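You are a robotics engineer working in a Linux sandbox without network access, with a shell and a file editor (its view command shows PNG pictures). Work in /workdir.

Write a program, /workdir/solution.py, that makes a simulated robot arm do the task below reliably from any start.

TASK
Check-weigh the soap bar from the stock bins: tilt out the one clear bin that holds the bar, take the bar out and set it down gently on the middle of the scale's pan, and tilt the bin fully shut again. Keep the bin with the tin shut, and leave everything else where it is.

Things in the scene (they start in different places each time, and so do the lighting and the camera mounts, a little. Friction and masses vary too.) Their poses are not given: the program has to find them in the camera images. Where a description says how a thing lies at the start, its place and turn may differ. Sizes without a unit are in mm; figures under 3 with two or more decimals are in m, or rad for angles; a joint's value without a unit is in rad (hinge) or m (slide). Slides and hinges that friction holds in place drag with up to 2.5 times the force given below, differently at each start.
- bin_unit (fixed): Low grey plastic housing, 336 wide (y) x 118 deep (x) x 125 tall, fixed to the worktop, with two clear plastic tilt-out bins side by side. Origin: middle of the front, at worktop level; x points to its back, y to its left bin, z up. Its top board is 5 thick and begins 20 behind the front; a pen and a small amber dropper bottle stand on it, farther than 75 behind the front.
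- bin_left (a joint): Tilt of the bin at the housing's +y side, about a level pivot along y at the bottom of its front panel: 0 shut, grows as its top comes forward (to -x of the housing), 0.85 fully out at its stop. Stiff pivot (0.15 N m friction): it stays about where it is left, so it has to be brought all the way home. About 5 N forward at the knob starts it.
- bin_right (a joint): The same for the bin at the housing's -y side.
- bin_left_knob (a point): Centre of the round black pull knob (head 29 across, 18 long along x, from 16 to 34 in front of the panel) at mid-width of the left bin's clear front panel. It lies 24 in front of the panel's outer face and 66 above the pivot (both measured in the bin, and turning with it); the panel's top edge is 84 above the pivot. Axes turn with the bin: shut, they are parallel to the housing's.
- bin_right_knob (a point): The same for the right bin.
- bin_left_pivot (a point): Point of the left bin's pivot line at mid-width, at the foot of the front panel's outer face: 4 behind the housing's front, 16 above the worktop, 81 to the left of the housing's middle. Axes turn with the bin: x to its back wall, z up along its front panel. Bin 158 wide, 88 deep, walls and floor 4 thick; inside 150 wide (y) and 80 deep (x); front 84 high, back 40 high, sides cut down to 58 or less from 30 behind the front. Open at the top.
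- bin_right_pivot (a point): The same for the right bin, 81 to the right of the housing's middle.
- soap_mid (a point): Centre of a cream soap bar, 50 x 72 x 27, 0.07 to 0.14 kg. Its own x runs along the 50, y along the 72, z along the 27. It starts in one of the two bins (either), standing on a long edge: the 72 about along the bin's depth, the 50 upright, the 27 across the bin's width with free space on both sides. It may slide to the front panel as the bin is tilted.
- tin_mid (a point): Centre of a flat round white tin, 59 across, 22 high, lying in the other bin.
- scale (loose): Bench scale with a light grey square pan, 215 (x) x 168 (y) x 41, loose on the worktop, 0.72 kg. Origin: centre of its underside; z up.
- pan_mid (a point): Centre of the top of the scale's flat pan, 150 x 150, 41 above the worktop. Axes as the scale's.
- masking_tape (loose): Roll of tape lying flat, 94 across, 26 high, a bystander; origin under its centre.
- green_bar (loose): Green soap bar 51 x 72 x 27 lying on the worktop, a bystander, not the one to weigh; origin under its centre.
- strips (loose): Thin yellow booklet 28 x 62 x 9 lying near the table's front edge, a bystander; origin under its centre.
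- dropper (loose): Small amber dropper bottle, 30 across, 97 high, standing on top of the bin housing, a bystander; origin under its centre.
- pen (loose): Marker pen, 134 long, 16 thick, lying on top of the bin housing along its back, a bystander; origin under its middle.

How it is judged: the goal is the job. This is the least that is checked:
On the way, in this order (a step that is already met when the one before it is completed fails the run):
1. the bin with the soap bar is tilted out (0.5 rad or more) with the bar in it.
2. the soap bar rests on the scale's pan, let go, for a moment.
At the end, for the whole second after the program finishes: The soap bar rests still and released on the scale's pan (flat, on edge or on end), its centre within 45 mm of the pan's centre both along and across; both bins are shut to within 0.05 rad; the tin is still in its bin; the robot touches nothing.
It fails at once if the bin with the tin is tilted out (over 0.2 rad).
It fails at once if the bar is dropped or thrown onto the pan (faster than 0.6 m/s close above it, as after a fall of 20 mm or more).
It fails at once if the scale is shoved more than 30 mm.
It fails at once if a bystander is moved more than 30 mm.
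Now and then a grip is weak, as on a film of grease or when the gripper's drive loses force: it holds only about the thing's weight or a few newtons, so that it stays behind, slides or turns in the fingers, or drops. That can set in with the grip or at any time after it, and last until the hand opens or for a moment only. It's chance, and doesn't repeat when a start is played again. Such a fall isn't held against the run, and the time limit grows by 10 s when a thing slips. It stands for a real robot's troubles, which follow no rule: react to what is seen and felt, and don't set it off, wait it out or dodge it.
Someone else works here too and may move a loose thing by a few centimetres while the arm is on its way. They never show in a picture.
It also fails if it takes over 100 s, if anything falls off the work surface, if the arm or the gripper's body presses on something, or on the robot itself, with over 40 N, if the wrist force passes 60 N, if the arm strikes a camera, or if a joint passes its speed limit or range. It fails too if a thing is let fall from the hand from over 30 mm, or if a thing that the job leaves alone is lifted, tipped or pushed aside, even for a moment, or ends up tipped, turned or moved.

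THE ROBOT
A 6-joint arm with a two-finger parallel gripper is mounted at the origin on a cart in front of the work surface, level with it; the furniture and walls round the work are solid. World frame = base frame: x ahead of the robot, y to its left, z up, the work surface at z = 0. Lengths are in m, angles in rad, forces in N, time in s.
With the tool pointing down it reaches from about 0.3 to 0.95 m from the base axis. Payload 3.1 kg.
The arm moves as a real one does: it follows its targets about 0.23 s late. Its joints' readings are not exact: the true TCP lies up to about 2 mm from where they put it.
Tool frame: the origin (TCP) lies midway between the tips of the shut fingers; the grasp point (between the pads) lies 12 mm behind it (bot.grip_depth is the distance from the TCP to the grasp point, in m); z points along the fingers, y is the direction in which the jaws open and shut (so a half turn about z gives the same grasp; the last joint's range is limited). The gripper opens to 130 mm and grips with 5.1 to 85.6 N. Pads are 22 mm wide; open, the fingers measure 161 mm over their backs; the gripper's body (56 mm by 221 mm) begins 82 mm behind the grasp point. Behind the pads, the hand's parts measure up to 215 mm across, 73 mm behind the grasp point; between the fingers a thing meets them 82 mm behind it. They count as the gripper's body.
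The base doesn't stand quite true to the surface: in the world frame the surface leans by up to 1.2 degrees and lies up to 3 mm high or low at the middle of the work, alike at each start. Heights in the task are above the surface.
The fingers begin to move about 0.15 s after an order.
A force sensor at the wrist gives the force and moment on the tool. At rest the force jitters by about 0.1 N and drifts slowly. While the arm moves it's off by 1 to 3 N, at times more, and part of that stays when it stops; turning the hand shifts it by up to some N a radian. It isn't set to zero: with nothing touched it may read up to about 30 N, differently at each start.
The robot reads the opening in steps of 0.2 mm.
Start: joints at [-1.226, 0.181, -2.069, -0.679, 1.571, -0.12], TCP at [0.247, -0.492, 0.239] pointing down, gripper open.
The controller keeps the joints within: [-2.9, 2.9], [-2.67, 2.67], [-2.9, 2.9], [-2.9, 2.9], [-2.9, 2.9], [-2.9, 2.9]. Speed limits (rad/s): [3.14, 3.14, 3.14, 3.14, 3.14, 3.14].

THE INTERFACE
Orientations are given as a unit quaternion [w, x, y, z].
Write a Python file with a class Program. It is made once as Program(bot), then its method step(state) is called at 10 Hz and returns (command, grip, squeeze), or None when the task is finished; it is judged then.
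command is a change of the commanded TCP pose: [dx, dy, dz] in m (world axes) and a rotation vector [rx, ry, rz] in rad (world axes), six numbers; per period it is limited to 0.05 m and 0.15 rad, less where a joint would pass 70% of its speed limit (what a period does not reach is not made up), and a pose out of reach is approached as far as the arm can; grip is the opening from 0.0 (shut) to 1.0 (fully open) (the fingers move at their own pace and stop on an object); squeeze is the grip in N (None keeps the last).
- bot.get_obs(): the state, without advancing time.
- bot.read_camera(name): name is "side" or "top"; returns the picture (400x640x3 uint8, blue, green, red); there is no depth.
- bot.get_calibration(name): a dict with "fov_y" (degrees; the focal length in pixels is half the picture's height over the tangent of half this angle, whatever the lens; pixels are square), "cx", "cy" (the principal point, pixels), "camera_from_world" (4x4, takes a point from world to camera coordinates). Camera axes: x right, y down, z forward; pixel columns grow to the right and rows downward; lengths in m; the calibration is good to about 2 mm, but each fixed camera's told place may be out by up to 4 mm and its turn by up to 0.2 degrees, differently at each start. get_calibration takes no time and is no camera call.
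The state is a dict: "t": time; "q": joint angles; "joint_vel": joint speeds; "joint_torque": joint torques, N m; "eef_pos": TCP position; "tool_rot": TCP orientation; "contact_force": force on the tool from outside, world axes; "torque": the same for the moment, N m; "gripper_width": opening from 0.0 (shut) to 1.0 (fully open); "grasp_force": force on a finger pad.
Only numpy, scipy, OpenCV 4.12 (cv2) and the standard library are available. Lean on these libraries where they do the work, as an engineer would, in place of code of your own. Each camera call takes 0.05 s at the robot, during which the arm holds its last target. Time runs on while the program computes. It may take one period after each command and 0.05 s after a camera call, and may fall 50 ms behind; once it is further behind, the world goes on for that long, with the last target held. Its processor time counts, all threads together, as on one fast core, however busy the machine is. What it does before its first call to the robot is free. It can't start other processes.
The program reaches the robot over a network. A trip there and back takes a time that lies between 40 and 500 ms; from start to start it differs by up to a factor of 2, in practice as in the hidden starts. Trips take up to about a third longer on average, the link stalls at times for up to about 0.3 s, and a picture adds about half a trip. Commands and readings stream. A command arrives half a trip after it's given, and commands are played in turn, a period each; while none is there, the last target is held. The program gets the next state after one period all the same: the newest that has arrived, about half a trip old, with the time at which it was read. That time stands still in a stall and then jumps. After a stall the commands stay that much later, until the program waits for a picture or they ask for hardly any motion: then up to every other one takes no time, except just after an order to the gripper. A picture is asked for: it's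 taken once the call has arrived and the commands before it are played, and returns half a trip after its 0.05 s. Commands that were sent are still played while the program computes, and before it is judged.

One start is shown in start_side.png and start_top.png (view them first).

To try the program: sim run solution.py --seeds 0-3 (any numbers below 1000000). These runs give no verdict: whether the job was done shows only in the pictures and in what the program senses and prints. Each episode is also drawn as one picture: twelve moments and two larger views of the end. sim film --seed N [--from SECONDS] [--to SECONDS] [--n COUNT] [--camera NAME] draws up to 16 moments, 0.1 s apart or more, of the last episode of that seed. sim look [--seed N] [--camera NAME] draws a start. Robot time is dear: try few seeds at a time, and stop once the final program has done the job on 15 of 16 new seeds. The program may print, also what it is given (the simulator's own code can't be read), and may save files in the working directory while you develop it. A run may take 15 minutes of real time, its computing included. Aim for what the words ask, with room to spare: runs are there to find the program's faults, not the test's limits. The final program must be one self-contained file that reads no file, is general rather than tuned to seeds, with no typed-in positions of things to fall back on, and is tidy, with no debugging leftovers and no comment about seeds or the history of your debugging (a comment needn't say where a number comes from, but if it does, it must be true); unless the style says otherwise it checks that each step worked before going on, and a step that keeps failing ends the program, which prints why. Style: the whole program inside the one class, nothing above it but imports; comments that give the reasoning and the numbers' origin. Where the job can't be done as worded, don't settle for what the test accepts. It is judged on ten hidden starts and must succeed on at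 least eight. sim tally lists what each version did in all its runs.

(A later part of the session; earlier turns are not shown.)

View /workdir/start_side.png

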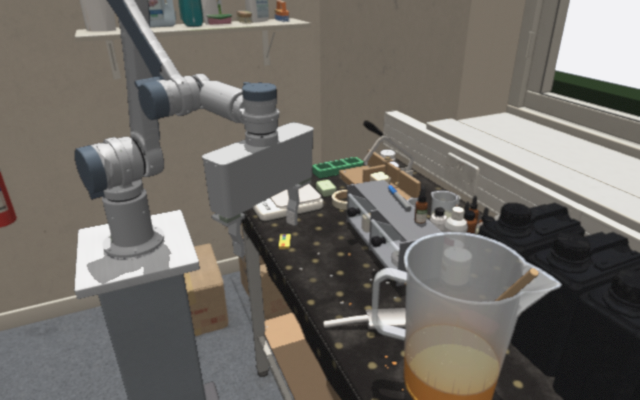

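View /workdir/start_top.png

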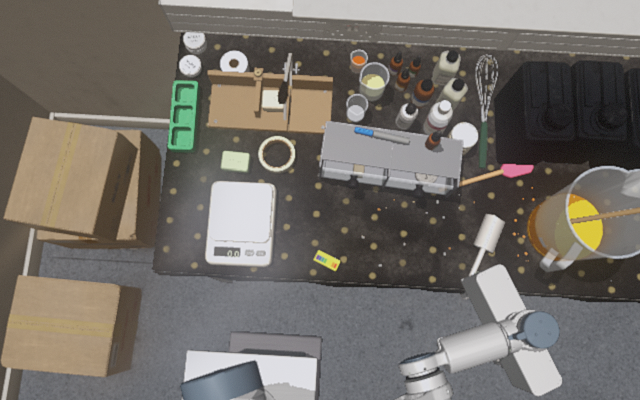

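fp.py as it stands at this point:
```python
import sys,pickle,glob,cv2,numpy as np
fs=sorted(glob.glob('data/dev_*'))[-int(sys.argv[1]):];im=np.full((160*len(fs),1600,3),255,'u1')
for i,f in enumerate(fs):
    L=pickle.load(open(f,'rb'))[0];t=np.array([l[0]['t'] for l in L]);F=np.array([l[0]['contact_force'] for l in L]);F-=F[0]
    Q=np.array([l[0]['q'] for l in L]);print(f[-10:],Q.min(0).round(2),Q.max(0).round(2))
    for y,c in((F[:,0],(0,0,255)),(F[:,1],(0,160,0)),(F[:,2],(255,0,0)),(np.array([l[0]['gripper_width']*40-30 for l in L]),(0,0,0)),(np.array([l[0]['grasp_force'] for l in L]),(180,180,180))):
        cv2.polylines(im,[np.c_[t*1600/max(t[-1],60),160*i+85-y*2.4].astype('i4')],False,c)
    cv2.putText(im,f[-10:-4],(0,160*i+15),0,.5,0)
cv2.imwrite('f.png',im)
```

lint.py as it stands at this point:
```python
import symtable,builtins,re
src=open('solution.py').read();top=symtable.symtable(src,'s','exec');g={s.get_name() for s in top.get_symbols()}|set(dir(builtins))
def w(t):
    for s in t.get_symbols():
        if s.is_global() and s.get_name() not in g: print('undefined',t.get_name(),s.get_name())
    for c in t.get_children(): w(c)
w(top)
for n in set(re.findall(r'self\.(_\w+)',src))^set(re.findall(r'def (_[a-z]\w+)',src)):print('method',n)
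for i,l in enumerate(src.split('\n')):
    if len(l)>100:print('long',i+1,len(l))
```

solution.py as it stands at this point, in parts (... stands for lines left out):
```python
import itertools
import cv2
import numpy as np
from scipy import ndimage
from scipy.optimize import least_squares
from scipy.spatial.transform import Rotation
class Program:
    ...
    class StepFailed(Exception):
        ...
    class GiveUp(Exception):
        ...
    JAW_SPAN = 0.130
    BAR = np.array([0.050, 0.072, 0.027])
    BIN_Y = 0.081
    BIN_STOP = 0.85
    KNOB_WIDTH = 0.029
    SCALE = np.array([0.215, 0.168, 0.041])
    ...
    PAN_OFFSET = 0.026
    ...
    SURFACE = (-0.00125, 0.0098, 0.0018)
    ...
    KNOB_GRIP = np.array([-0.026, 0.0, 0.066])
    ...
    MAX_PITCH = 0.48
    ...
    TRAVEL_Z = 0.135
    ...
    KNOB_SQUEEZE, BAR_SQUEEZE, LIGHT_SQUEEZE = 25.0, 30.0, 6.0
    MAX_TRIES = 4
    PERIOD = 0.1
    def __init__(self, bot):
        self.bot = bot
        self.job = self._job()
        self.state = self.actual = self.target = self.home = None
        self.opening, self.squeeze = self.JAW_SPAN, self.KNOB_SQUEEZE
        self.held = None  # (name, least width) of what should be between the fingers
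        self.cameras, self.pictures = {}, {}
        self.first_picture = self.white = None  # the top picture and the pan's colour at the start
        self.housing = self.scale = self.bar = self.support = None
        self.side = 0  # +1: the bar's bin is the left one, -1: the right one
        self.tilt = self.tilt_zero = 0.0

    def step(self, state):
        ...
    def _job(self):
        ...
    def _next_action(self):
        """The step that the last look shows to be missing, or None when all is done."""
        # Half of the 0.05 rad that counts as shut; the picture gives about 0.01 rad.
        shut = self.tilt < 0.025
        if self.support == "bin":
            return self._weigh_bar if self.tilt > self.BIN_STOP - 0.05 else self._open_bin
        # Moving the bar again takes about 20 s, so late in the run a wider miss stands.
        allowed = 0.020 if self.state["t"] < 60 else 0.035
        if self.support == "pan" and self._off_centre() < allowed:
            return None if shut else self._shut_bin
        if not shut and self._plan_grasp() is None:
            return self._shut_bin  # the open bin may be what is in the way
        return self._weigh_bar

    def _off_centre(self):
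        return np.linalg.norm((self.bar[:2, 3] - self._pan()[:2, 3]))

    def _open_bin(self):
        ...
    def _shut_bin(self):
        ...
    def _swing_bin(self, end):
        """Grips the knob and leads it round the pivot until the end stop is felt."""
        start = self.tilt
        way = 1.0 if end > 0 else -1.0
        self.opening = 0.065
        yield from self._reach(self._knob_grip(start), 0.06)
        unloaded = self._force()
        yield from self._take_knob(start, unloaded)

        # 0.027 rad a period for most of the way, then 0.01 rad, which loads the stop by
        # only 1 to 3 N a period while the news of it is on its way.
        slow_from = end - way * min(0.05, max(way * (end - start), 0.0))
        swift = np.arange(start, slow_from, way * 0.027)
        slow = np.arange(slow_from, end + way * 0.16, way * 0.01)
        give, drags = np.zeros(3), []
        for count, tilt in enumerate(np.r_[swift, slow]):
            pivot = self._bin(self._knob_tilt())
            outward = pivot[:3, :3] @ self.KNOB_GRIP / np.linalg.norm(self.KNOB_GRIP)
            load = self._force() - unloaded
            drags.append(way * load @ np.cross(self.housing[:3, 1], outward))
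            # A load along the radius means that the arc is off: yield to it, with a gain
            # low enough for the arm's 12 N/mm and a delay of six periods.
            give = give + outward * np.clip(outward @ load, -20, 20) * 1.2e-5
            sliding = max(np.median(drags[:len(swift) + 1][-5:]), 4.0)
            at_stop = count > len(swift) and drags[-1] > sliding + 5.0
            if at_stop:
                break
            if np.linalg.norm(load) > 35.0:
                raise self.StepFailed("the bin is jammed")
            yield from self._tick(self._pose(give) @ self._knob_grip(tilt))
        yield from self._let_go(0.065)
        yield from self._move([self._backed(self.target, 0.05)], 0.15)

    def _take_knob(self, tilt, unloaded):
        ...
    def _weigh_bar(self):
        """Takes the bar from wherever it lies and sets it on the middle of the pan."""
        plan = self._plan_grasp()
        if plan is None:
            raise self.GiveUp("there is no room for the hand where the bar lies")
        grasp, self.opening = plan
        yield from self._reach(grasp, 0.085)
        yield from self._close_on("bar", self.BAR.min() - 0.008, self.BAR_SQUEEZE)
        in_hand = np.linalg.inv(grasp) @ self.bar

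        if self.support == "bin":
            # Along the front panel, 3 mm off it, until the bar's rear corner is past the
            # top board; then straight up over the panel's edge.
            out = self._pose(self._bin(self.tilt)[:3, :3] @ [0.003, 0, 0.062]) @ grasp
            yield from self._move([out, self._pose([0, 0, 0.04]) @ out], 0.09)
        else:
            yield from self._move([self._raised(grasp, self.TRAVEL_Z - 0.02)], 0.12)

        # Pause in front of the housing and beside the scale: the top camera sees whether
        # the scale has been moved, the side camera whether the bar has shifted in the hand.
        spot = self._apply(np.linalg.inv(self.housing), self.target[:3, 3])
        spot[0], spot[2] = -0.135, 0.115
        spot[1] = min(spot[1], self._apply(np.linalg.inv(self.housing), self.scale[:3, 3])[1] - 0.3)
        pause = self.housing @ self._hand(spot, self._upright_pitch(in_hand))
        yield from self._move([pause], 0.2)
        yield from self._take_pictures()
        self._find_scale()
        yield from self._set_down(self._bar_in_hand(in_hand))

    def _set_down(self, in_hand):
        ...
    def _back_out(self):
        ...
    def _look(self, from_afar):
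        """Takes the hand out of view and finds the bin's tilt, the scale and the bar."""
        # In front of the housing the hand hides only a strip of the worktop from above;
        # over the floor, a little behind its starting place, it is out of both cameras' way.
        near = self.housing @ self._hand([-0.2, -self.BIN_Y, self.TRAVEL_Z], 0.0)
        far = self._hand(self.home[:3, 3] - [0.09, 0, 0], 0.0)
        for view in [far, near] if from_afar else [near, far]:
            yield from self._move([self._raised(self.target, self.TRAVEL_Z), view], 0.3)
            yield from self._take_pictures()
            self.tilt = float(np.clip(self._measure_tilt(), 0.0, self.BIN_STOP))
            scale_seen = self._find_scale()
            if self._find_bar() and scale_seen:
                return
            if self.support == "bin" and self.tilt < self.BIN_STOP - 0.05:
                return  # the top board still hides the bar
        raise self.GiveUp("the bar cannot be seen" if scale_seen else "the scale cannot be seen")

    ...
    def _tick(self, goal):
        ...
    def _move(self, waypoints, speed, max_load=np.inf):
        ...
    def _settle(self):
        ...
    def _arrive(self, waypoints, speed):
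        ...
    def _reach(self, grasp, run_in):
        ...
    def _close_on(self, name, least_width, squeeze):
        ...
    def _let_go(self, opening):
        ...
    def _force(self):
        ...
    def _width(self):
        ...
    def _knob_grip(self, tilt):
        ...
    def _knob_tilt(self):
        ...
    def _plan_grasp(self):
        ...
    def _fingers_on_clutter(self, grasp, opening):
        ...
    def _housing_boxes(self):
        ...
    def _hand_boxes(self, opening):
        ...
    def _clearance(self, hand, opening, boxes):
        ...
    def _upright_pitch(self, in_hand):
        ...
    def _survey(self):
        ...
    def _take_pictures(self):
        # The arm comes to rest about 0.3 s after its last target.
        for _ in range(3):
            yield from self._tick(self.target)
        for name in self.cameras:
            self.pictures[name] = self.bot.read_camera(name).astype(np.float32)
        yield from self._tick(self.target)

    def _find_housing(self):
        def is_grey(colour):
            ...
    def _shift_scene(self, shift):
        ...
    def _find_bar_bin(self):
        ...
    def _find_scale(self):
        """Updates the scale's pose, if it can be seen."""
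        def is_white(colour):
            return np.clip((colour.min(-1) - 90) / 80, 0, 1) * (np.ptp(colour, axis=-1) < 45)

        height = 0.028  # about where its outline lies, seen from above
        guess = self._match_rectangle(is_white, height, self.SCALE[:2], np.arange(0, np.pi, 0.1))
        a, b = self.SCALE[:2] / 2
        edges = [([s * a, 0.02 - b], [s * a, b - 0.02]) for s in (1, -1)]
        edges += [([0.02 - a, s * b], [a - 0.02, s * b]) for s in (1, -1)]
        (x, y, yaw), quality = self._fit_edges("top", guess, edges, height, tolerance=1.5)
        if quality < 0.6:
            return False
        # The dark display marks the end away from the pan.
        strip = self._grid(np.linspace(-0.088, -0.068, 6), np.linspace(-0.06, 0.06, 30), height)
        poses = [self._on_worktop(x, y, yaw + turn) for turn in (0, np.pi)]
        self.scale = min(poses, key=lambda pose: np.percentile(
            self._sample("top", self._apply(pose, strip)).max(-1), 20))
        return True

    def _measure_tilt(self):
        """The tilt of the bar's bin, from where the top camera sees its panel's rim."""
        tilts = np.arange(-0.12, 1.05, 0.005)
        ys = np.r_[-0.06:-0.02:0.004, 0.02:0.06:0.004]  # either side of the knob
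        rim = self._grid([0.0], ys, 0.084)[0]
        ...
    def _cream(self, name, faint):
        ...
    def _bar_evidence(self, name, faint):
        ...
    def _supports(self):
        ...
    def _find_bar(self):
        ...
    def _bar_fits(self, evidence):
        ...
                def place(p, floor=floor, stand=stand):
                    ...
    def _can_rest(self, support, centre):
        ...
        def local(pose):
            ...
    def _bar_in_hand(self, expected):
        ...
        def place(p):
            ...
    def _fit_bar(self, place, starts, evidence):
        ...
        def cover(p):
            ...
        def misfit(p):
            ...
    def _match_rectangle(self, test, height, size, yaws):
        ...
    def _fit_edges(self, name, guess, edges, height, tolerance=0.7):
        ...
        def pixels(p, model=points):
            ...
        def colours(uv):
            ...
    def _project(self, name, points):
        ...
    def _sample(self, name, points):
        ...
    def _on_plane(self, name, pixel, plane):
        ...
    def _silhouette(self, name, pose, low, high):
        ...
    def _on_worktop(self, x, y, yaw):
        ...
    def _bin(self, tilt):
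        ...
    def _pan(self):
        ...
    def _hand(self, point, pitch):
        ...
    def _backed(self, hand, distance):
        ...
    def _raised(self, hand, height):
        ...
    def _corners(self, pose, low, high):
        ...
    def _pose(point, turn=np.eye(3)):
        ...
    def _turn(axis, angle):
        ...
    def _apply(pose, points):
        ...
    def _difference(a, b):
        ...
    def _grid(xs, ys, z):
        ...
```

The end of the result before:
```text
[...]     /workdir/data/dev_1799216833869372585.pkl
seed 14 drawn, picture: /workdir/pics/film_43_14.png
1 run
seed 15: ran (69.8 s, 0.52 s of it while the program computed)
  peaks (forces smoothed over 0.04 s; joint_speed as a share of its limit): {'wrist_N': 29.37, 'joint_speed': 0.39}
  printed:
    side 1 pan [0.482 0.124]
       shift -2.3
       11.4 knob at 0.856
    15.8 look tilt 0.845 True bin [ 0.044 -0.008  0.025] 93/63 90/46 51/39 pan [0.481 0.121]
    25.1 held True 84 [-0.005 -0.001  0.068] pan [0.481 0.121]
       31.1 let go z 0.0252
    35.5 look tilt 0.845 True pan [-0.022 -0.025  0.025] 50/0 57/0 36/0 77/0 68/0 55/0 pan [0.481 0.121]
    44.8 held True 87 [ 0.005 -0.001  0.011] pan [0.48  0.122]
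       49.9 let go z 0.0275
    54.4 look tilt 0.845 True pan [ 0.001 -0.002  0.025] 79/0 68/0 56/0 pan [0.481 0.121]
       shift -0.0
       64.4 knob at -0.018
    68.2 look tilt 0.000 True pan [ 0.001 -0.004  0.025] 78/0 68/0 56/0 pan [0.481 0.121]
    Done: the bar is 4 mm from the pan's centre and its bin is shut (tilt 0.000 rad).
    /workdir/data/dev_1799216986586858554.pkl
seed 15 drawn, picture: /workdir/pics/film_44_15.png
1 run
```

```bash
cd /workdir; python3 fp.py 4; python3 - <<'E'
import pickle,glob,numpy as np
np.set_printoptions(precision=3,suppress=True,linewidth=200)
fs=sorted(glob.glob('data/dev_*'))
for f,a,b in((fs[-4],35.5,38.6),(fs[-3],50.5,53.6)):
  L,S=pickle.load(open(f,'rb'))
  for st,t,ac,h,o in L:
    if a<st['t']<b: print('%.1f'%st['t'],ac[:3,3],(st['contact_force']-L[0][0]['contact_force']).round(1),round(st['gripper_width']*130,1),round(st['grasp_force'],1))
E
sim film --seed 13 --from 47 --to 55 --n 8 --camera side
```

View /workdir/f.png

View /workdir/t.png

```text
002744.pkl [-1.39 -0.06 -2.68 -2.58  1.46 -1.7 ] [ 0.19  1.1  -2.06 -0.4   1.79  0.19]
054234.pkl [-1.39  0.11 -2.48 -2.27  1.39 -1.39] [ 0.16  0.99 -1.92 -0.41  1.91  0.15]
372585.pkl [-1.39 -0.02 -2.62 -2.48  1.39 -1.39] [ 0.01  1.06 -2.   -0.39  1.91  0.01]
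858554.pkl [-1.23  0.17 -2.67 -2.66  1.45 -0.65] [ 0.11  1.14 -1.98 -0.43  1.73  0.11]
35.5 [ 0.418 -0.023  0.073] [0.1 0.4 0.4] 82.0 0.0
35.6 [ 0.418 -0.023  0.069] [-0.  -0.   0.3] 82.0 0.0
35.7 [ 0.419 -0.022  0.065] [ 0.1 -0.3  0.4] 82.0 0.0
35.8 [ 0.419 -0.022  0.061] [ 0.1 -0.2  0.1] 82.0 0.0
35.9 [ 0.419 -0.022  0.056] [-0.1  0.2  0. ] 82.0 0.0
36.0 [ 0.419 -0.022  0.051] [0.2 0.5 0.5] 82.0 0.0
36.1 [ 0.419 -0.022  0.047] [ 0.3 -0.1 -0.1] 82.0 0.0
36.2 [ 0.419 -0.022  0.041] [0.6 0.2 0.5] 82.0 0.0
36.3 [ 0.419 -0.022  0.037] [ 0.3  0.6 -0.4] 82.0 0.0
36.3 [ 0.419 -0.022  0.037] [ 0.2  0.7 -0.4] 82.0 0.0
36.3 [ 0.419 -0.022  0.037] [ 0.2  0.7 -0.4] 82.0 0.0
36.6 [ 0.419 -0.022  0.031] [ 0.1 -0.1  0.3] 82.0 0.0
36.7 [ 0.419 -0.022  0.031] [ 0.2 -0.   0.2] 82.0 0.0
36.8 [ 0.419 -0.022  0.031] [0.2 0.  0.3] 82.0 0.0
36.9 [ 0.419 -0.022  0.03 ] [0.3 0.  0.3] 82.0 0.0
37.0 [ 0.419 -0.022  0.03 ] [0.2 0.  0.3] 79.8 0.0
37.1 [ 0.419 -0.022  0.03 ] [ 0.1 -0.   0.3] 56.7 0.0
37.2 [ 0.419 -0.022  0.03 ] [ 3.3 -0.4 -0.9] 26.8 30.0
37.3 [ 0.419 -0.022  0.03 ] [ 0.  -0.1  0.9] 26.8 30.0
37.4 [ 0.419 -0.022  0.03 ] [ 0.1 -0.1  0.6] 26.8 16.9
37.5 [ 0.419 -0.022  0.03 ] [ 0.2 -0.   0.6] 27.0 4.6
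37.6 [ 0.419 -0.022  0.03 ] [ 0.1 -0.2  0.6] 27.0 4.5
37.7 [ 0.419 -0.022  0.03 ] [ 0.1 -0.1  0.6] 27.0 4.5
37.8 [ 0.419 -0.022  0.031] [ 0.5 -0.2 -0.2] 27.0 4.5
37.9 [ 0.418 -0.022  0.034] [ 0.6 -0.2 -1.3] 27.0 4.5
38.0 [ 0.417 -0.022  0.04 ] [-0.5 -0.4 -1.2] 27.0 4.5
38.1 [ 0.417 -0.022  0.05 ] [-0.1  0.8 -0.6] 27.0 4.5
38.2 [ 0.417 -0.022  0.06 ] [ 0.2  0.  -0.5] 26.8 4.5
38.3 [ 0.418 -0.022  0.073] [ 0.4  0.1 -0.2] 4.5 0.0
38.3 [ 0.418 -0.022  0.074] [0.5 0.6 0. ] 3.9 0.0
38.5 [ 0.418 -0.022  0.094] [ 0.1 -0.2  0.5] 0.5 0.0
50.5 [0.512 0.151 0.108] [ 1.1 -0.1 -0.6] 26.8 30.0
50.6 [0.513 0.159 0.103] [ 0.4  0.5 -1.1] 26.8 30.0
50.7 [0.515 0.162 0.1  ] [ 1.1 -2.  -0.9] 26.8 30.0
50.8 [0.515 0.164 0.099] [ 1.  -0.1 -0.8] 26.8 30.0
50.9 [0.516 0.165 0.098] [ 0.8 -0.1 -1.1] 26.8 30.0
51.0 [0.516 0.165 0.098] [ 0.6 -0.2 -0.8] 26.8 30.0
51.1 [0.516 0.166 0.098] [ 0.8 -0.1 -0.8] 26.8 30.0
51.2 [0.516 0.166 0.098] [ 0.5 -0.2 -0.8] 27.0 6.0
51.3 [0.516 0.166 0.098] [ 0.6 -0.2 -0.8] 27.0 6.0
51.4 [0.517 0.166 0.097] [ 0.6 -0.1 -0.6] 27.0 6.0
51.5 [0.517 0.166 0.096] [ 0.5  0.  -0.7] 27.0 6.0
51.6 [0.518 0.166 0.095] [ 0.6 -0.2 -0.7] 27.0 6.0
51.7 [0.517 0.166 0.094] [ 0.8  0.2 -0.7] 27.0 6.0
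51.8 [0.517 0.166 0.092] [ 1.  -0.5 -0.7] 27.0 6.0
51.9 [0.517 0.166 0.09 ] [ 0.7 -0.4 -0.7] 27.0 6.0
52.0 [0.516 0.166 0.089] [ 0.7 -0.3 -0.9] 27.0 6.0
52.1 [0.516 0.166 0.087] [ 0.8 -0.3 -0.5] 27.0 6.0
52.2 [0.516 0.166 0.085] [ 0.4 -0.4 -0.3] 27.0 6.0
52.3 [0.516 0.166 0.084] [ 0.8 -0.  -0.9] 27.0 6.0
52.4 [0.516 0.166 0.082] [ 0.8 -0.4  1.9] 27.0 6.0
52.5 [0.517 0.166 0.081] [ 1.5 -0.3  2.1] 27.0 6.0
52.6 [0.517 0.166 0.08 ] [-1.3 -0.8 10.4] 27.0 6.0
52.7 [0.518 0.166 0.079] [-0.5 -0.4 10.7] 27.0 6.0
52.8 [0.518 0.166 0.078] [ 0.3 -0.6 10.6] 27.0 6.0
52.9 [0.518 0.166 0.078] [ 0.5 -0.2  9.7] 27.0 6.0
53.0 [0.518 0.166 0.078] [ 0.5 -0.1 10.2] 27.0 6.0
53.1 [0.518 0.166 0.078] [1.1 0.3 1.8] 27.0 6.0
53.2 [0.516 0.165 0.078] [ 0.3 -0.1 -1.1] 27.0 6.0
53.3 [0.516 0.165 0.08 ] [ 0.7 -0.4  0.2] 43.2 0.0
53.4 [0.516 0.165 0.08 ] [ 0.6 -0.2  0.1] 61.8 0.0
53.5 [0.516 0.165 0.081] [ 0.7 -0.2  0.1] 66.3 0.0
picture: /workdir/pics/part_1_13.png
```

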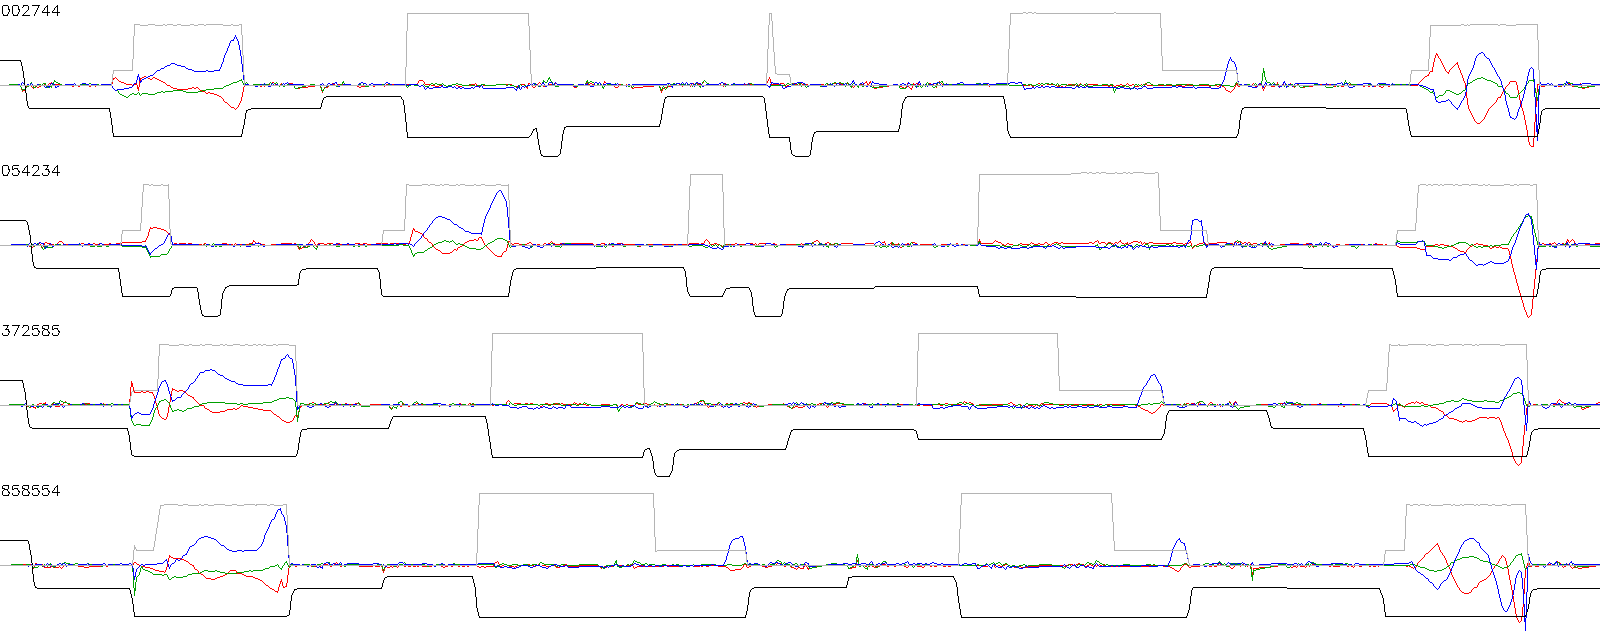

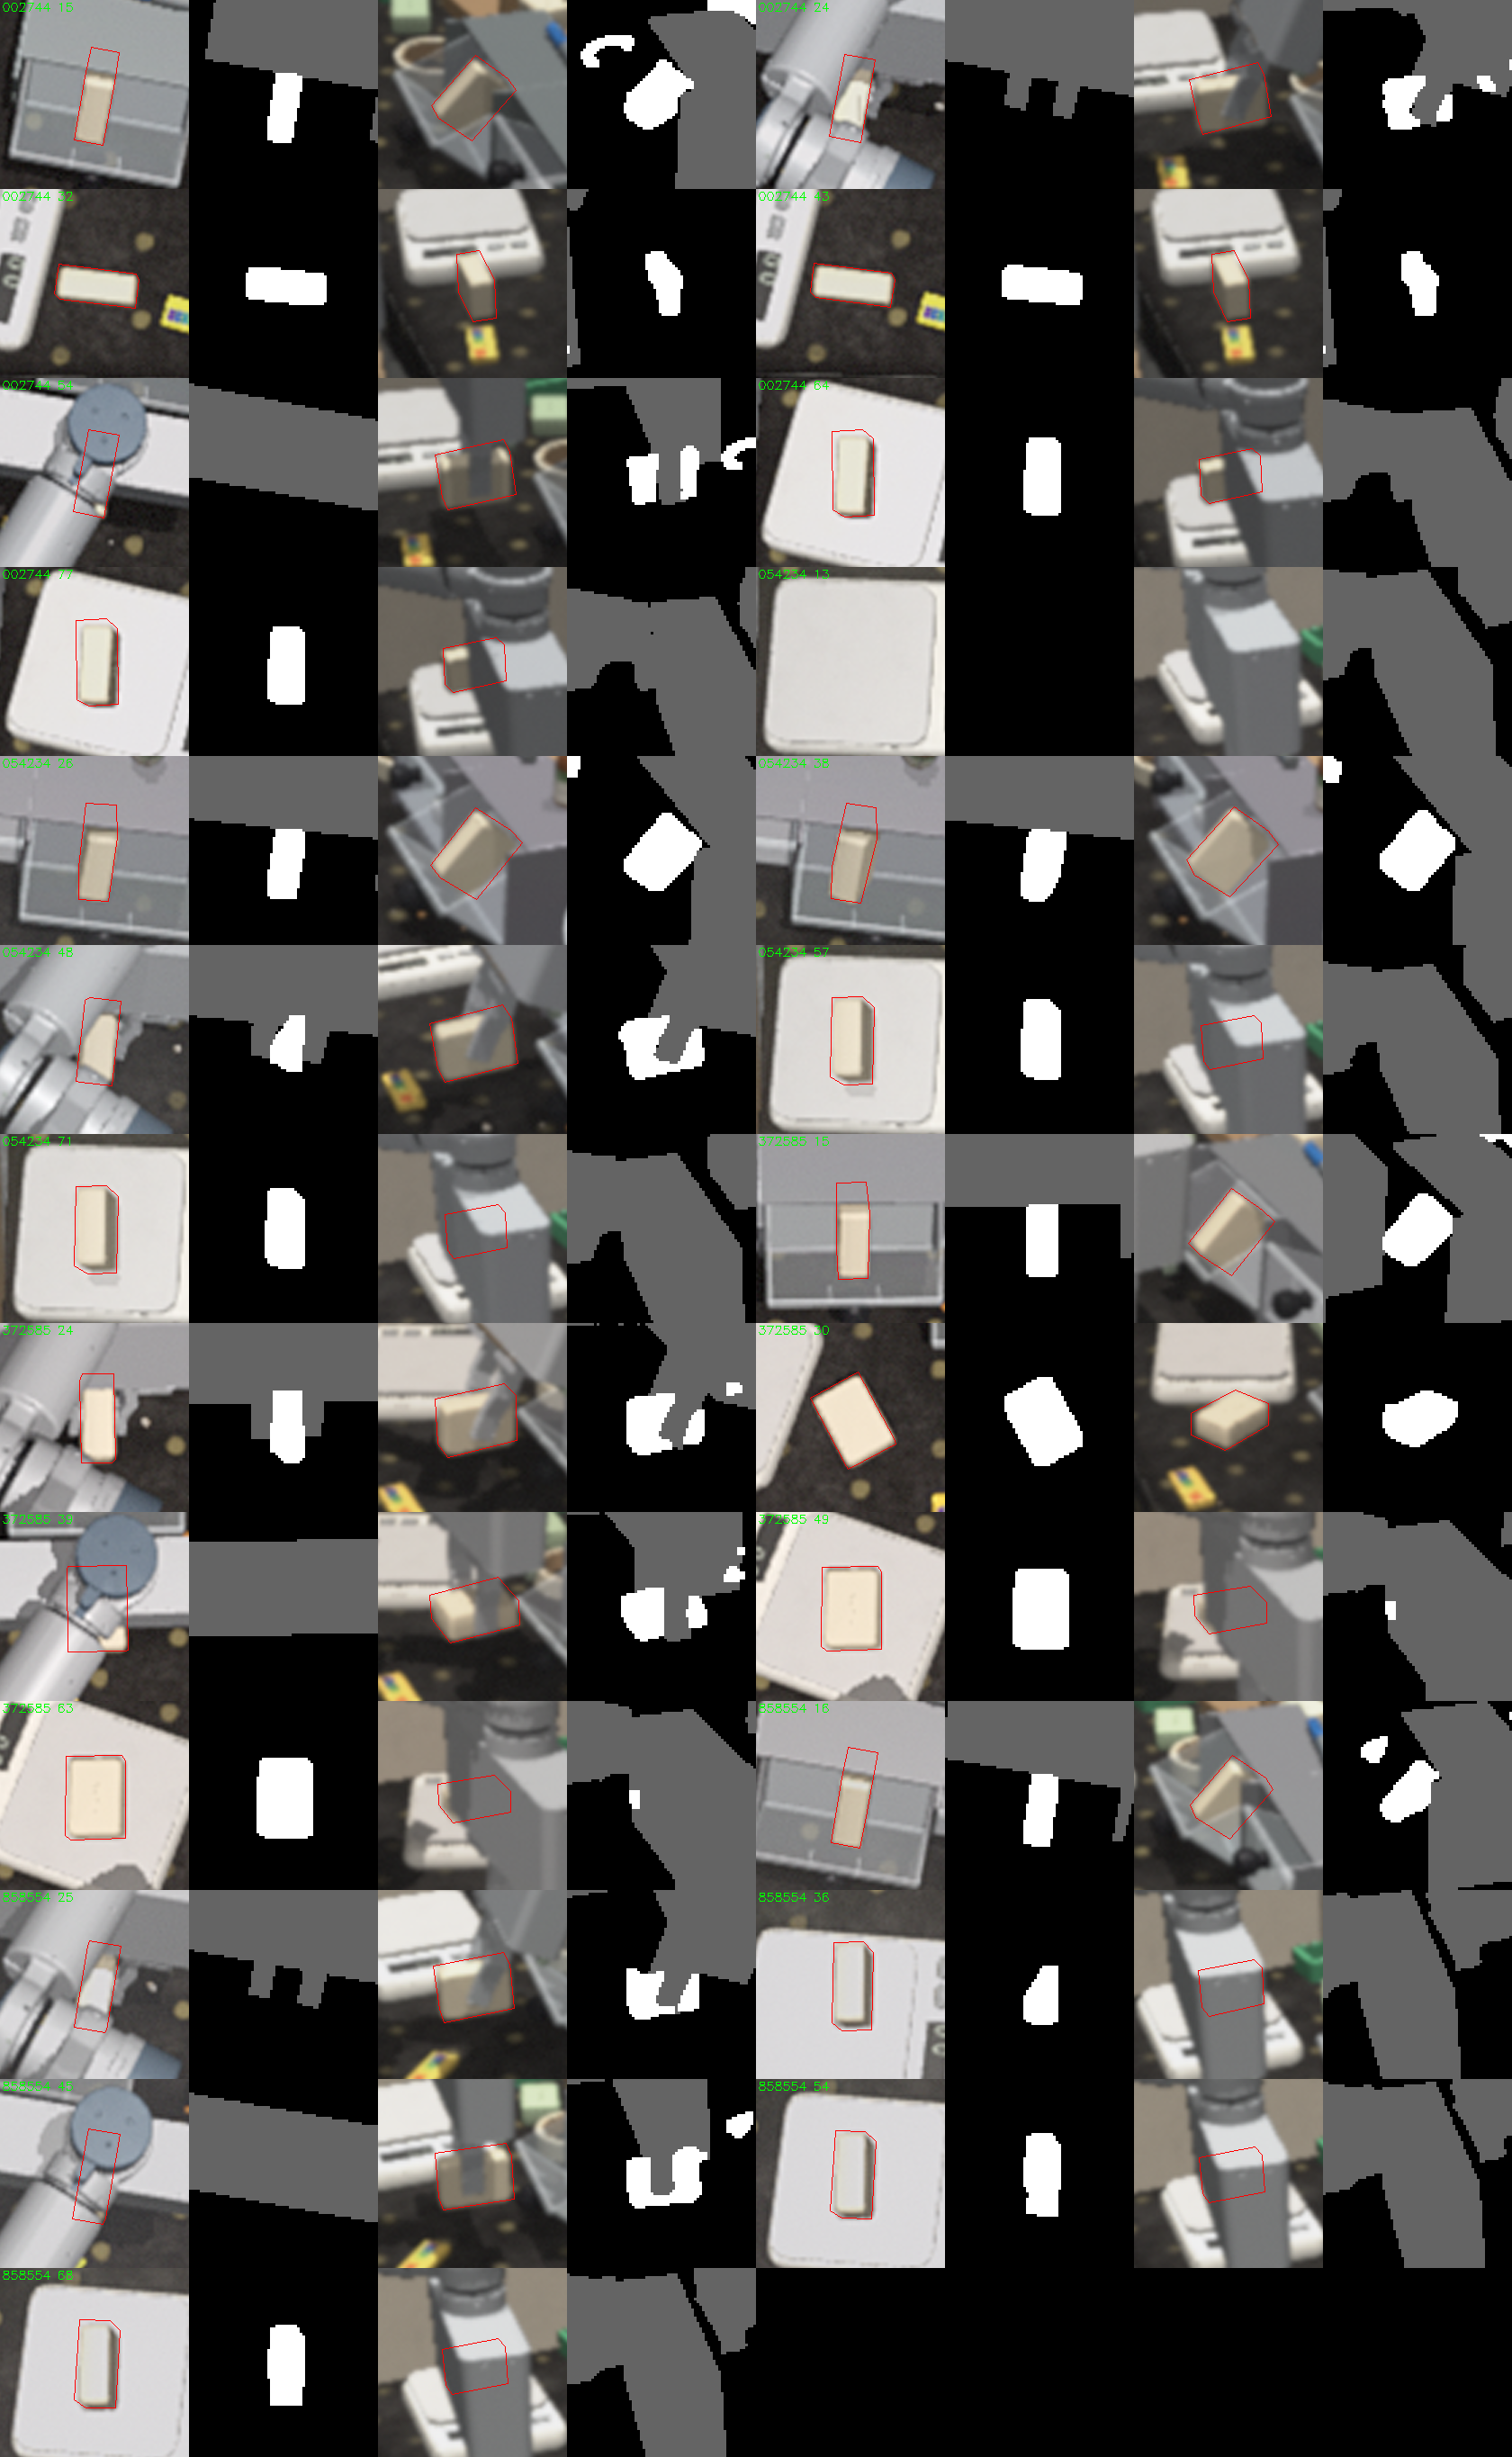

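```bash
cd /workdir; python3 - <<'E'
s=open('solution.py').read()
def rep(a,b):
    global s
    assert s.count(a)==1,a
    s=s.replace(a,b)
rep('''        # 0.027 rad a period for most of the way, then 0.01 rad, which loads the stop by
        # only 1 to 3 N a period while the news of it is on its way.
''','''        # 0.027 rad a period for most of the way, then 0.007 rad, which loads the stop by
        # only about 2 N a period while the news of it is on its way.
''')
rep("end + way * 0.16, way * 0.01)","end + way * 0.15, way * 0.007)")
rep("* 1.2e-5","* 7e-6")
rep('''            at_stop = count > len(swift) and drags[-1] > sliding + 5.0
            if at_stop:
                break
''','''            if count > len(swift) and drags[-1] > sliding + 4.0:
                break  # the stop
''')
rep("if np.linalg.norm(load) > 35.0:","if np.linalg.norm(load) > 38.0:")
rep('''        if self.support == "bin":
            return self._weigh_bar if''','''        if self.support is None:
            if shut:
                raise self.GiveUp("the bar cannot be seen")
            return self._shut_bin  # the open bin may be what hides it
        if self.support == "bin":
            return self._weigh_bar if''')
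rep('''        raise self.GiveUp("the bar cannot be seen" if scale_seen else "the scale cannot be seen")
''','''        if not bar_seen:
            self.support = None
''')
rep('''            scale_seen = self._find_scale()
            if self._find_bar() and scale_seen:
                return
''','''            scale_seen, bar_seen = self._find_scale(), self._find_bar()
            if scale_seen and bar_seen:
                return
''')
rep('''        if not bar_seen:
            self.support = None
''','''        if not scale_seen:
            raise self.GiveUp("the scale cannot be seen")
        self.support = None
''')
rep('''            scale_seen, bar_seen = self._find_scale(), self._find_bar()
            if scale_seen and bar_seen:
''','''            scale_seen = self._find_scale()
            if scale_seen and self._find_bar():
''')
rep('''        # The dark display marks the end away from the pan.
        strip = self._grid(np.linspace(-0.088, -0.068, 6), np.linspace(-0.06, 0.06, 30), height)
        poses = [self._on_worktop(x, y, yaw + turn) for turn in (0, np.pi)]
        self.scale = min(poses, key=lambda pose: np.percentile(
            self._sample("top", self._apply(pose, strip)).max(-1), 20))
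''','''        poses = [self._on_worktop(x, y, yaw + turn) for turn in (0, np.pi)]
        if self.scale is None:
            # The dark display marks the end away from the pan.
            strip = self._grid(np.arange(-0.088, -0.067, 0.004), np.arange(-0.06, 0.06, 0.004), height)
            self.scale = min(poses, key=lambda pose: np.percentile(
                self._sample("top", self._apply(pose, strip)).max(-1), 20))
        else:
            # It may have been nudged since, but not turned end for end.
            self.scale = max(poses, key=lambda pose: pose[:3, 0] @ self.scale[:3, 0])
''')
rep("strip = self._grid(np.arange(-0.088, -0.067, 0.004), np.arange(-0.06, 0.06, 0.004), height)","strip = self._grid(np.linspace(-0.088, -0.068, 6), np.linspace(-0.06, 0.06), height)")
rep("        # The arm comes to rest about 0.3 s after its last target.\n","        # Three periods cover the 0.23 s by which the arm follows its targets.\n")
rep('''        self.white = self.housing''' if False else '''        self.housing = self.scale = self.bar = self.support = None
''','''        self.housing = self.scale = self.bar = None  # poses
        self.support = None  # what the bar rests on: "bin", "pan", "worktop", or None if unseen
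''')
rep("np.linalg.norm((self.bar[:2, 3] - self._pan()[:2, 3]))","np.linalg.norm(self.bar[:2, 3] - self._pan()[:2, 3])")
rep('''        spot = self._apply(np.linalg.inv(self.housing), self.target[:3, 3])
        spot[0], spot[2] = -0.135, 0.115
        spot[1] = min(spot[1], self._apply(np.linalg.inv(self.housing), self.scale[:3, 3])[1] - 0.3)
''','''        to_housing = np.linalg.inv(self.housing)
        hand_y, scale_y = (to_housing @ self.target)[1, 3], (to_housing @ self.scale)[1, 3]
        spot = [-0.135, min(hand_y, scale_y - 0.3), 0.115]
''')
open('solution.py','w').write(s)
E
python3 lint.py; python3 off.py 2>&1| head -16 | cut -c1-80; sed -n 1,330p solution.py
```

```text
[ 0.5687 -0.295 ] -1 [0.1036 0.0221] 0.0 [0.4712 0.1322 0.0446] [224.8438 228.31
[ 0.5635 -0.233 ] -1 [0.1122 0.0291] -0.01 [0.4791 0.1236 0.0447] [208.75   218.
[ 0.544  -0.3021] -1 [0.1118 0.0276] 0.0 [0.4492 0.0197 0.0442] [235.     236.55
[ 0.5537 -0.2922] -1 [0.1036 0.0235] 0.0 [0.4785 0.0119 0.0445] [217.1172 222.28
[ 0.5744 -0.2485] 1 [0.09   0.0326] -0.01 [0.4832 0.0996 0.0447] [224.     217.6
[ 0.5785 -0.2751] -1 [0.1185 0.0316] -0.01 [0.4608 0.0729 0.0444] [221.0205 217.
[ 0.5661 -0.291 ] 1 [0.11   0.0222] -0.005 [0.4717 0.0976 0.0446] [217.     213.
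[ 0.5676 -0.2393] -1 [0.1097 0.0237] 0.0 [0.4714 0.1224 0.0446] [226.5938 224.08
[ 0.5552 -0.2345] 1 [0.1352 0.0635] -0.005 [0.4716 0.1027 0.0446] [227.     219.
[ 0.58   -0.2916] 1 [0.1134 0.022 ] -0.01 [0.4894 0.0762 0.0447] [222.4727 220.6
[ 0.5818 -0.2992] -1 [0.1    0.0242] -0.005 [0.4639 0.0201 0.0443] [207.875 213.
[ 0.5425 -0.2778] 1 [0.1062 0.0238] -0.015 [0.4511 0.0426 0.0442] [211.875  214.
[ 0.5643 -0.28  ] 1 [0.0993 0.0153] -0.015 [0.4616 0.1581 0.0446] [218.5938 218.
[ 0.5791 -0.2445] -1 [0.1059 0.0236] 0.0 [0.5171 0.1671 0.0451] [212.959  216.12
[ 0.5763 -0.2834] 1 [0.0976 0.025 ] 0.005 [0.4876 0.0752 0.0447] [209.2129 213.8
[ 0.5699 -0.2455] 1 [0.0938 0.0257] -0.015 [0.4817 0.1237 0.0447] [215.3906 213.
import itertools

import cv2
import numpy as np
from scipy import ndimage
from scipy.optimize import least_squares
from scipy.spatial.transform import Rotation


class Program:
    """Check-weighs the soap bar: tilt its bin out, set the bar on the pan, shut the bin.

    The job is a loop that looks at the scene and does whichever step is still missing, so
    each step is checked by the next look, and a slip or a moved scale is simply more work.
    Steps are generators that yield once per control period. Poses are 4x4 matrices; the
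    hand's pose is that of its grasp point. Units are m, rad, N and s.
    """

    class StepFailed(Exception):
        """A step went wrong in a way that is worth another look and another try."""

    class GiveUp(Exception):
        """The job cannot go on."""

    # Sizes from the task's description.
    JAW_SPAN = 0.130
    BAR = np.array([0.050, 0.072, 0.027])
    BIN_Y = 0.081
    BIN_STOP = 0.85
    KNOB_WIDTH = 0.029
    SCALE = np.array([0.215, 0.168, 0.041])
    # The pan's centre lies this far from the scale's, away from the display (measured in
    # top pictures).
    PAN_OFFSET = 0.026
    # The worktop's plane in the base frame, z = a + b x + c y. It is the same at each start
    # and was measured by touching the worktop at four places.
    SURFACE = (-0.00125, 0.0098, 0.0018)

    # Grip on the knob in the bin's frame: 2 mm outside its centre, clear of the panel.
    KNOB_GRIP = np.array([-0.026, 0.0, 0.066])
    # Fingers pointing away from the base by more than this take joint 4 near its limit.
    MAX_PITCH = 0.48
    # Grasp point height at which the fingertips pass over an open bin (75 high) or the bar
    # standing on the pan (113 at most), and the hand's body over the housing.
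    TRAVEL_Z = 0.135
    # The pivot needs up to 10 N at the knob; the bar weighs up to 1.4 N. The light squeeze
    # still holds the bar, but lets it slide before it can be pressed hard on the pan.
    KNOB_SQUEEZE, BAR_SQUEEZE, LIGHT_SQUEEZE = 25.0, 30.0, 6.0
    MAX_TRIES = 4
    PERIOD = 0.1

    def __init__(self, bot):
        self.bot = bot
        self.job = self._job()
        self.state = self.actual = self.target = self.home = None
        self.opening, self.squeeze = self.JAW_SPAN, self.KNOB_SQUEEZE
        self.held = None  # (name, least width) of what should be between the fingers
        self.cameras, self.pictures = {}, {}
        self.first_picture = self.white = None  # the top picture and the pan's colour at the start
        self.housing = self.scale = self.bar = None  # poses
        self.support = None  # what the bar rests on: "bin", "pan", "worktop", or None if unseen
        self.side = 0  # +1: the bar's bin is the left one, -1: the right one
        self.tilt = self.tilt_zero = 0.0

    def step(self, state):
        self.state = state
        to_tcp = self._pose([0, 0, self.bot.grip_depth])
        turn = Rotation.from_quat(state["tool_rot"], scalar_first=True).as_matrix()
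        self.actual = self._pose(state["eef_pos"], turn) @ np.linalg.inv(to_tcp)
        if self.target is None:
            self.target = self.home = self.actual
        try:
            goal = next(self.job)
        except StopIteration:
            return None
        except self.GiveUp as reason:
            print(f"Giving up: {reason}.")
            return None
        command = self._difference(self.target @ to_tcp, goal @ to_tcp)
        self.target = goal
        return command, self.opening / self.JAW_SPAN, self.squeeze

    # ------------------------------------------------------------------ the job

    def _job(self):
        self._survey()
        tries = {}
        action = self._open_bin
        while action is not None:
            name = action.__name__.strip("_").replace("_", " ")
            tries[name] = tries.get(name, 0) + 1
            if tries[name] > self.MAX_TRIES:
                raise self.GiveUp(f"'{name}' did not work in {self.MAX_TRIES} tries")
            failed = False
            try:
                yield from action()
            except self.StepFailed as reason:
                print(f"{self.state['t']:.1f} s, {name}: {reason}.")
                failed = True
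                yield from self._back_out()
            yield from self._look(from_afar=failed and action == self._weigh_bar)
            action = self._next_action()
        print(f"Done: the bar is {1000 * self._off_centre():.0f} mm from the pan's centre "
              f"and its bin is shut (tilt {self.tilt:.3f} rad).")

    def _next_action(self):
        """The step that the last look shows to be missing, or None when all is done."""
        # Half of the 0.05 rad that counts as shut; the picture gives about 0.01 rad.
        shut = self.tilt < 0.025
        if self.support is None:
            if shut:
                raise self.GiveUp("the bar cannot be seen")
            return self._shut_bin  # the open bin may be what hides it
        if self.support == "bin":
            return self._weigh_bar if self.tilt > self.BIN_STOP - 0.05 else self._open_bin
        # Moving the bar again takes about 20 s, so late in the run a wider miss stands.
        allowed = 0.020 if self.state["t"] < 60 else 0.035
        if self.support == "pan" and self._off_centre() < allowed:
            return None if shut else self._shut_bin
        if not shut and self._plan_grasp() is None:
            return self._shut_bin  # the open bin may be what is in the way
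        return self._weigh_bar

    def _off_centre(self):
        return np.linalg.norm(self.bar[:2, 3] - self._pan()[:2, 3])

    def _open_bin(self):
        yield from self._swing_bin(self.BIN_STOP)

    def _shut_bin(self):
        yield from self._swing_bin(0.0)

    def _swing_bin(self, end):
        """Grips the knob and leads it round the pivot until the end stop is felt."""
        start = self.tilt
        way = 1.0 if end > 0 else -1.0
        self.opening = 0.065
        yield from self._reach(self._knob_grip(start), 0.06)
        unloaded = self._force()
        yield from self._take_knob(start, unloaded)

        # 0.027 rad a period for most of the way, then 0.007 rad, which loads the stop by
        # only about 2 N a period while the news of it is on its way.
        slow_from = end - way * min(0.05, max(way * (end - start), 0.0))
        swift = np.arange(start, slow_from, way * 0.027)
        slow = np.arange(slow_from, end + way * 0.15, way * 0.007)
        give, drags = np.zeros(3), []
        for count, tilt in enumerate(np.r_[swift, slow]):
            pivot = self._bin(self._knob_tilt())
            outward = pivot[:3, :3] @ self.KNOB_GRIP / np.linalg.norm(self.KNOB_GRIP)
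            load = self._force() - unloaded
            drags.append(way * load @ np.cross(self.housing[:3, 1], outward))
            # A load along the radius means that the arc is off: yield to it, with a gain
            # low enough for the arm's 12 N/mm and a delay of six periods.
            give = give + outward * np.clip(outward @ load, -20, 20) * 7e-6
            sliding = max(np.median(drags[:len(swift) + 1][-5:]), 4.0)
            if count > len(swift) and drags[-1] > sliding + 4.0:
                break  # the stop
            if np.linalg.norm(load) > 38.0:
                raise self.StepFailed("the bin is jammed")
            yield from self._tick(self._pose(give) @ self._knob_grip(tilt))
        yield from self._let_go(0.065)
        yield from self._move([self._backed(self.target, 0.05)], 0.15)

    def _take_knob(self, tilt, unloaded):
        """Pinches the knob lightly, centres the hand on it, and only then grips it firmly."""
        across, before = self.housing[:3, 1], self.actual
        yield from self._close_on("knob", self.KNOB_WIDTH - 0.006, self.LIGHT_SQUEEZE)
        # Off centre, one finger lands first: the arm gives a little, and the jaws stop short
        # by twice the rest. That places the housing along y better than the cameras do.
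        given = across @ (self.actual - before)[:3, 3]
        rest = max(self._width() - self.KNOB_WIDTH, 0) / 2
        self._shift_scene(across * (given + rest * np.sign(across @ (self._force() - unloaded))))
        yield from self._move([self._knob_grip(tilt)], 0.02)
        yield from self._tick(self.target)
        self.squeeze = self.KNOB_SQUEEZE

    def _weigh_bar(self):
        """Takes the bar from wherever it lies and sets it on the middle of the pan."""
        plan = self._plan_grasp()
        if plan is None:
            raise self.GiveUp("there is no room for the hand where the bar lies")
        grasp, self.opening = plan
        yield from self._reach(grasp, 0.085)
        yield from self._close_on("bar", self.BAR.min() - 0.008, self.BAR_SQUEEZE)
        in_hand = np.linalg.inv(grasp) @ self.bar

        if self.support == "bin":
            # Along the front panel, 3 mm off it, until the bar's rear corner is past the
            # top board; then straight up over the panel's edge.
            out = self._pose(self._bin(self.tilt)[:3, :3] @ [0.003, 0, 0.062]) @ grasp
            yield from self._move([out, self._pose([0, 0, 0.04]) @ out], 0.09)
        else:
            yield from self._move([self._raised(grasp, self.TRAVEL_Z - 0.02)], 0.12)

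        # Pause in front of the housing and beside the scale: the top camera sees whether
        # the scale has been moved, the side camera whether the bar has shifted in the hand.
        to_housing = np.linalg.inv(self.housing)
        hand_y, scale_y = (to_housing @ self.target)[1, 3], (to_housing @ self.scale)[1, 3]
        spot = [-0.135, min(hand_y, scale_y - 0.3), 0.115]
        pause = self.housing @ self._hand(spot, self._upright_pitch(in_hand))
        yield from self._move([pause], 0.2)
        yield from self._take_pictures()
        self._find_scale()
        yield from self._set_down(self._bar_in_hand(in_hand))

    def _set_down(self, in_hand):
        """Carries the bar low to the pan and lowers it until the pan is felt."""
        pitch = self._upright_pitch(in_hand)
        bar = self._hand([0, 0, 0], pitch) @ in_hand
        bottom = self._corners(bar, -self.BAR / 2, self.BAR / 2)[:, 2].min()
        level = self._hand([-bar[0, 3], -bar[1, 3], -bottom], pitch)
        x, y = self._pan()[:2, 3]
        places = [self._on_worktop(x, y, yaw) @ self._pose([0, 0, self.SCALE[2]]) @ level
                  for yaw in (0, 0.4, -0.4, 0.8, -0.8, 1.3, -1.3)]
        boxes = self._housing_boxes()
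        place = max(places, key=lambda p: min(self._clearance(p, 0.09, boxes), 0.02))

        # 25 mm leaves room for the corner of a bar that turns in the fingers (19 mm).
        hover = self._pose([0, 0, 0.025]) @ place
        yield from self._arrive([self._raised(hover, place[2, 3] + 0.04), hover], 0.22)
        self.squeeze = self.LIGHT_SQUEEZE
        unloaded = self._force()
        while self._force()[2] - unloaded[2] < 3.0:
            height = self.target[2, 3] - place[2, 3]
            if height < -0.025:
                raise self.StepFailed("the pan was not felt under the bar")
            # 15 mm/s, and 4 mm/s from where the pan is expected.
            drop = 0.0015 if height > 0.003 else 0.0004
            yield from self._tick(self._pose([0, 0, -drop]) @ self.target)
        yield from self._let_go(min(self._width() + 0.04, self.JAW_SPAN))
        yield from self._move([self._raised(self.target, self.TRAVEL_Z)], 0.15)

    def _back_out(self):
        """Frees the hand after a failed step."""
        if self.held is not None and self.held[0] == "bar" and self._width() > self.held[1]:
            raise self.GiveUp("the bar is in the hand and cannot be set down")
        yield from self._let_go(self.opening or min(self._width() + 0.03, self.JAW_SPAN))
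        yield from self._move([self._backed(self.target, 0.05)], 0.15)

    def _look(self, from_afar):
        """Takes the hand out of view and finds the bin's tilt, the scale and the bar."""
        # In front of the housing the hand hides only a strip of the worktop from above;
        # over the floor, a little behind its starting place, it is out of both cameras' way.
        near = self.housing @ self._hand([-0.2, -self.BIN_Y, self.TRAVEL_Z], 0.0)
        far = self._hand(self.home[:3, 3] - [0.09, 0, 0], 0.0)
        for view in [far, near] if from_afar else [near, far]:
            yield from self._move([self._raised(self.target, self.TRAVEL_Z), view], 0.3)
            yield from self._take_pictures()
            self.tilt = float(np.clip(self._measure_tilt(), 0.0, self.BIN_STOP))
            scale_seen = self._find_scale()
            if scale_seen and self._find_bar():
                return
            if self.support == "bin" and self.tilt < self.BIN_STOP - 0.05:
                return  # the top board still hides the bar
        if not scale_seen:
            raise self.GiveUp("the scale cannot be seen")
        self.support = None

    # ------------------------------------------------------------------ motion

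    def _tick(self, goal):
        """One control period, after which what is held must still be there."""
        yield goal
        if self.held is not None and self._width() < self.held[1]:
            raise self.StepFailed(f"the {self.held[0]} slipped out of the fingers")

    def _move(self, waypoints, speed, max_load=np.inf):
        """Runs through the waypoints; fails if the wrist's load changes by over max_load."""
        origin, unloaded = self.target, self._force()
        knots = np.array([self._difference(origin, pose) for pose in [origin] + waypoints])
        legs = np.diff(knots, axis=0)
        # With the arm folded, joint 4 turns three times as fast as the hand pitches, and
        # the controller cuts short what would take a joint past 2.2 rad/s.
        times = np.max([np.linalg.norm(legs[:, :3], axis=1) / speed,
                        np.linalg.norm(legs[:, 3:5], axis=1) / 0.5, np.abs(legs[:, 5]) / 0.8], 0)
        times = np.r_[0, np.cumsum(times + 1e-6)]
        # A running mean over three periods eases the start, the corners and the stop.
        clock = np.arange(0, times[-1] + 2 * self.PERIOD, self.PERIOD)
        path = np.column_stack([np.interp(clock, times, column) for column in knots.T])
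        for offset in ndimage.uniform_filter1d(path, 3, axis=0, mode="nearest"):
            if np.linalg.norm(self._force() - unloaded) > max_load:
                raise self.StepFailed("the hand ran into something")
            turn = Rotation.from_rotvec(offset[3:]).as_matrix() @ origin[:3, :3]
            yield from self._tick(self._pose(origin[:3, 3] + offset[:3], turn))

    def _settle(self):
        """Waits until the readings, however late, show the hand at its target, if they do."""
        for _ in range(20):
            error = np.linalg.norm(self._difference(self.actual, self.target)[:3])
            if error < 0.003 and np.abs(self.state["joint_vel"]).max() < 0.03:
                return True
            yield from self._tick(self.target)
        return False

    def _arrive(self, waypoints, speed):
        """A move through free air that is made up for if the controller has cut it short."""
        for route in (waypoints, waypoints[-1:]):
            yield from self._move(route, speed)
            if (yield from self._settle()):
                return
            self.target = self.actual
        raise self.StepFailed("the hand did not arrive")

    def _reach(self, grasp, run_in):
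        """Travels above the clutter, then comes in along the fingers."""
        entry = self._backed(grasp, run_in)
        above = [self._raised(pose, self.TRAVEL_Z) for pose in (self.target, entry)]
        yield from self._arrive(above + [entry], 0.3)
        yield from self._move([self._backed(grasp, 0.04)], 0.12, max_load=12.0)
        yield from self._move([grasp], 0.05, max_load=12.0)
        if not (yield from self._settle()):
            raise self.StepFailed("the hand is blocked")

    def _close_on(self, name, least_width, squeeze):
        """Shuts the jaws and checks that they stopped on something."""
        readings = {self.state["t"]: self._width()}  # by time, as a stalled link repeats them
        self.opening, self.squeeze = 0.0, squeeze
        for _ in range(25):
            yield from self._tick(self.target)
            readings[self.state["t"]] = self._width()
            widths = list(readings.values())
            if widths[-1] < widths[0] - 0.003 and np.ptp(widths[-3:]) < 0.0005:
                break
        if self._width() < least_width:
            raise self.StepFailed(f"the jaws missed the {name}")
        self.held = (name, least_width)

    def _let_go(self, opening):
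        """Unloads the arm, which would otherwise spring forward, then opens the jaws."""
```

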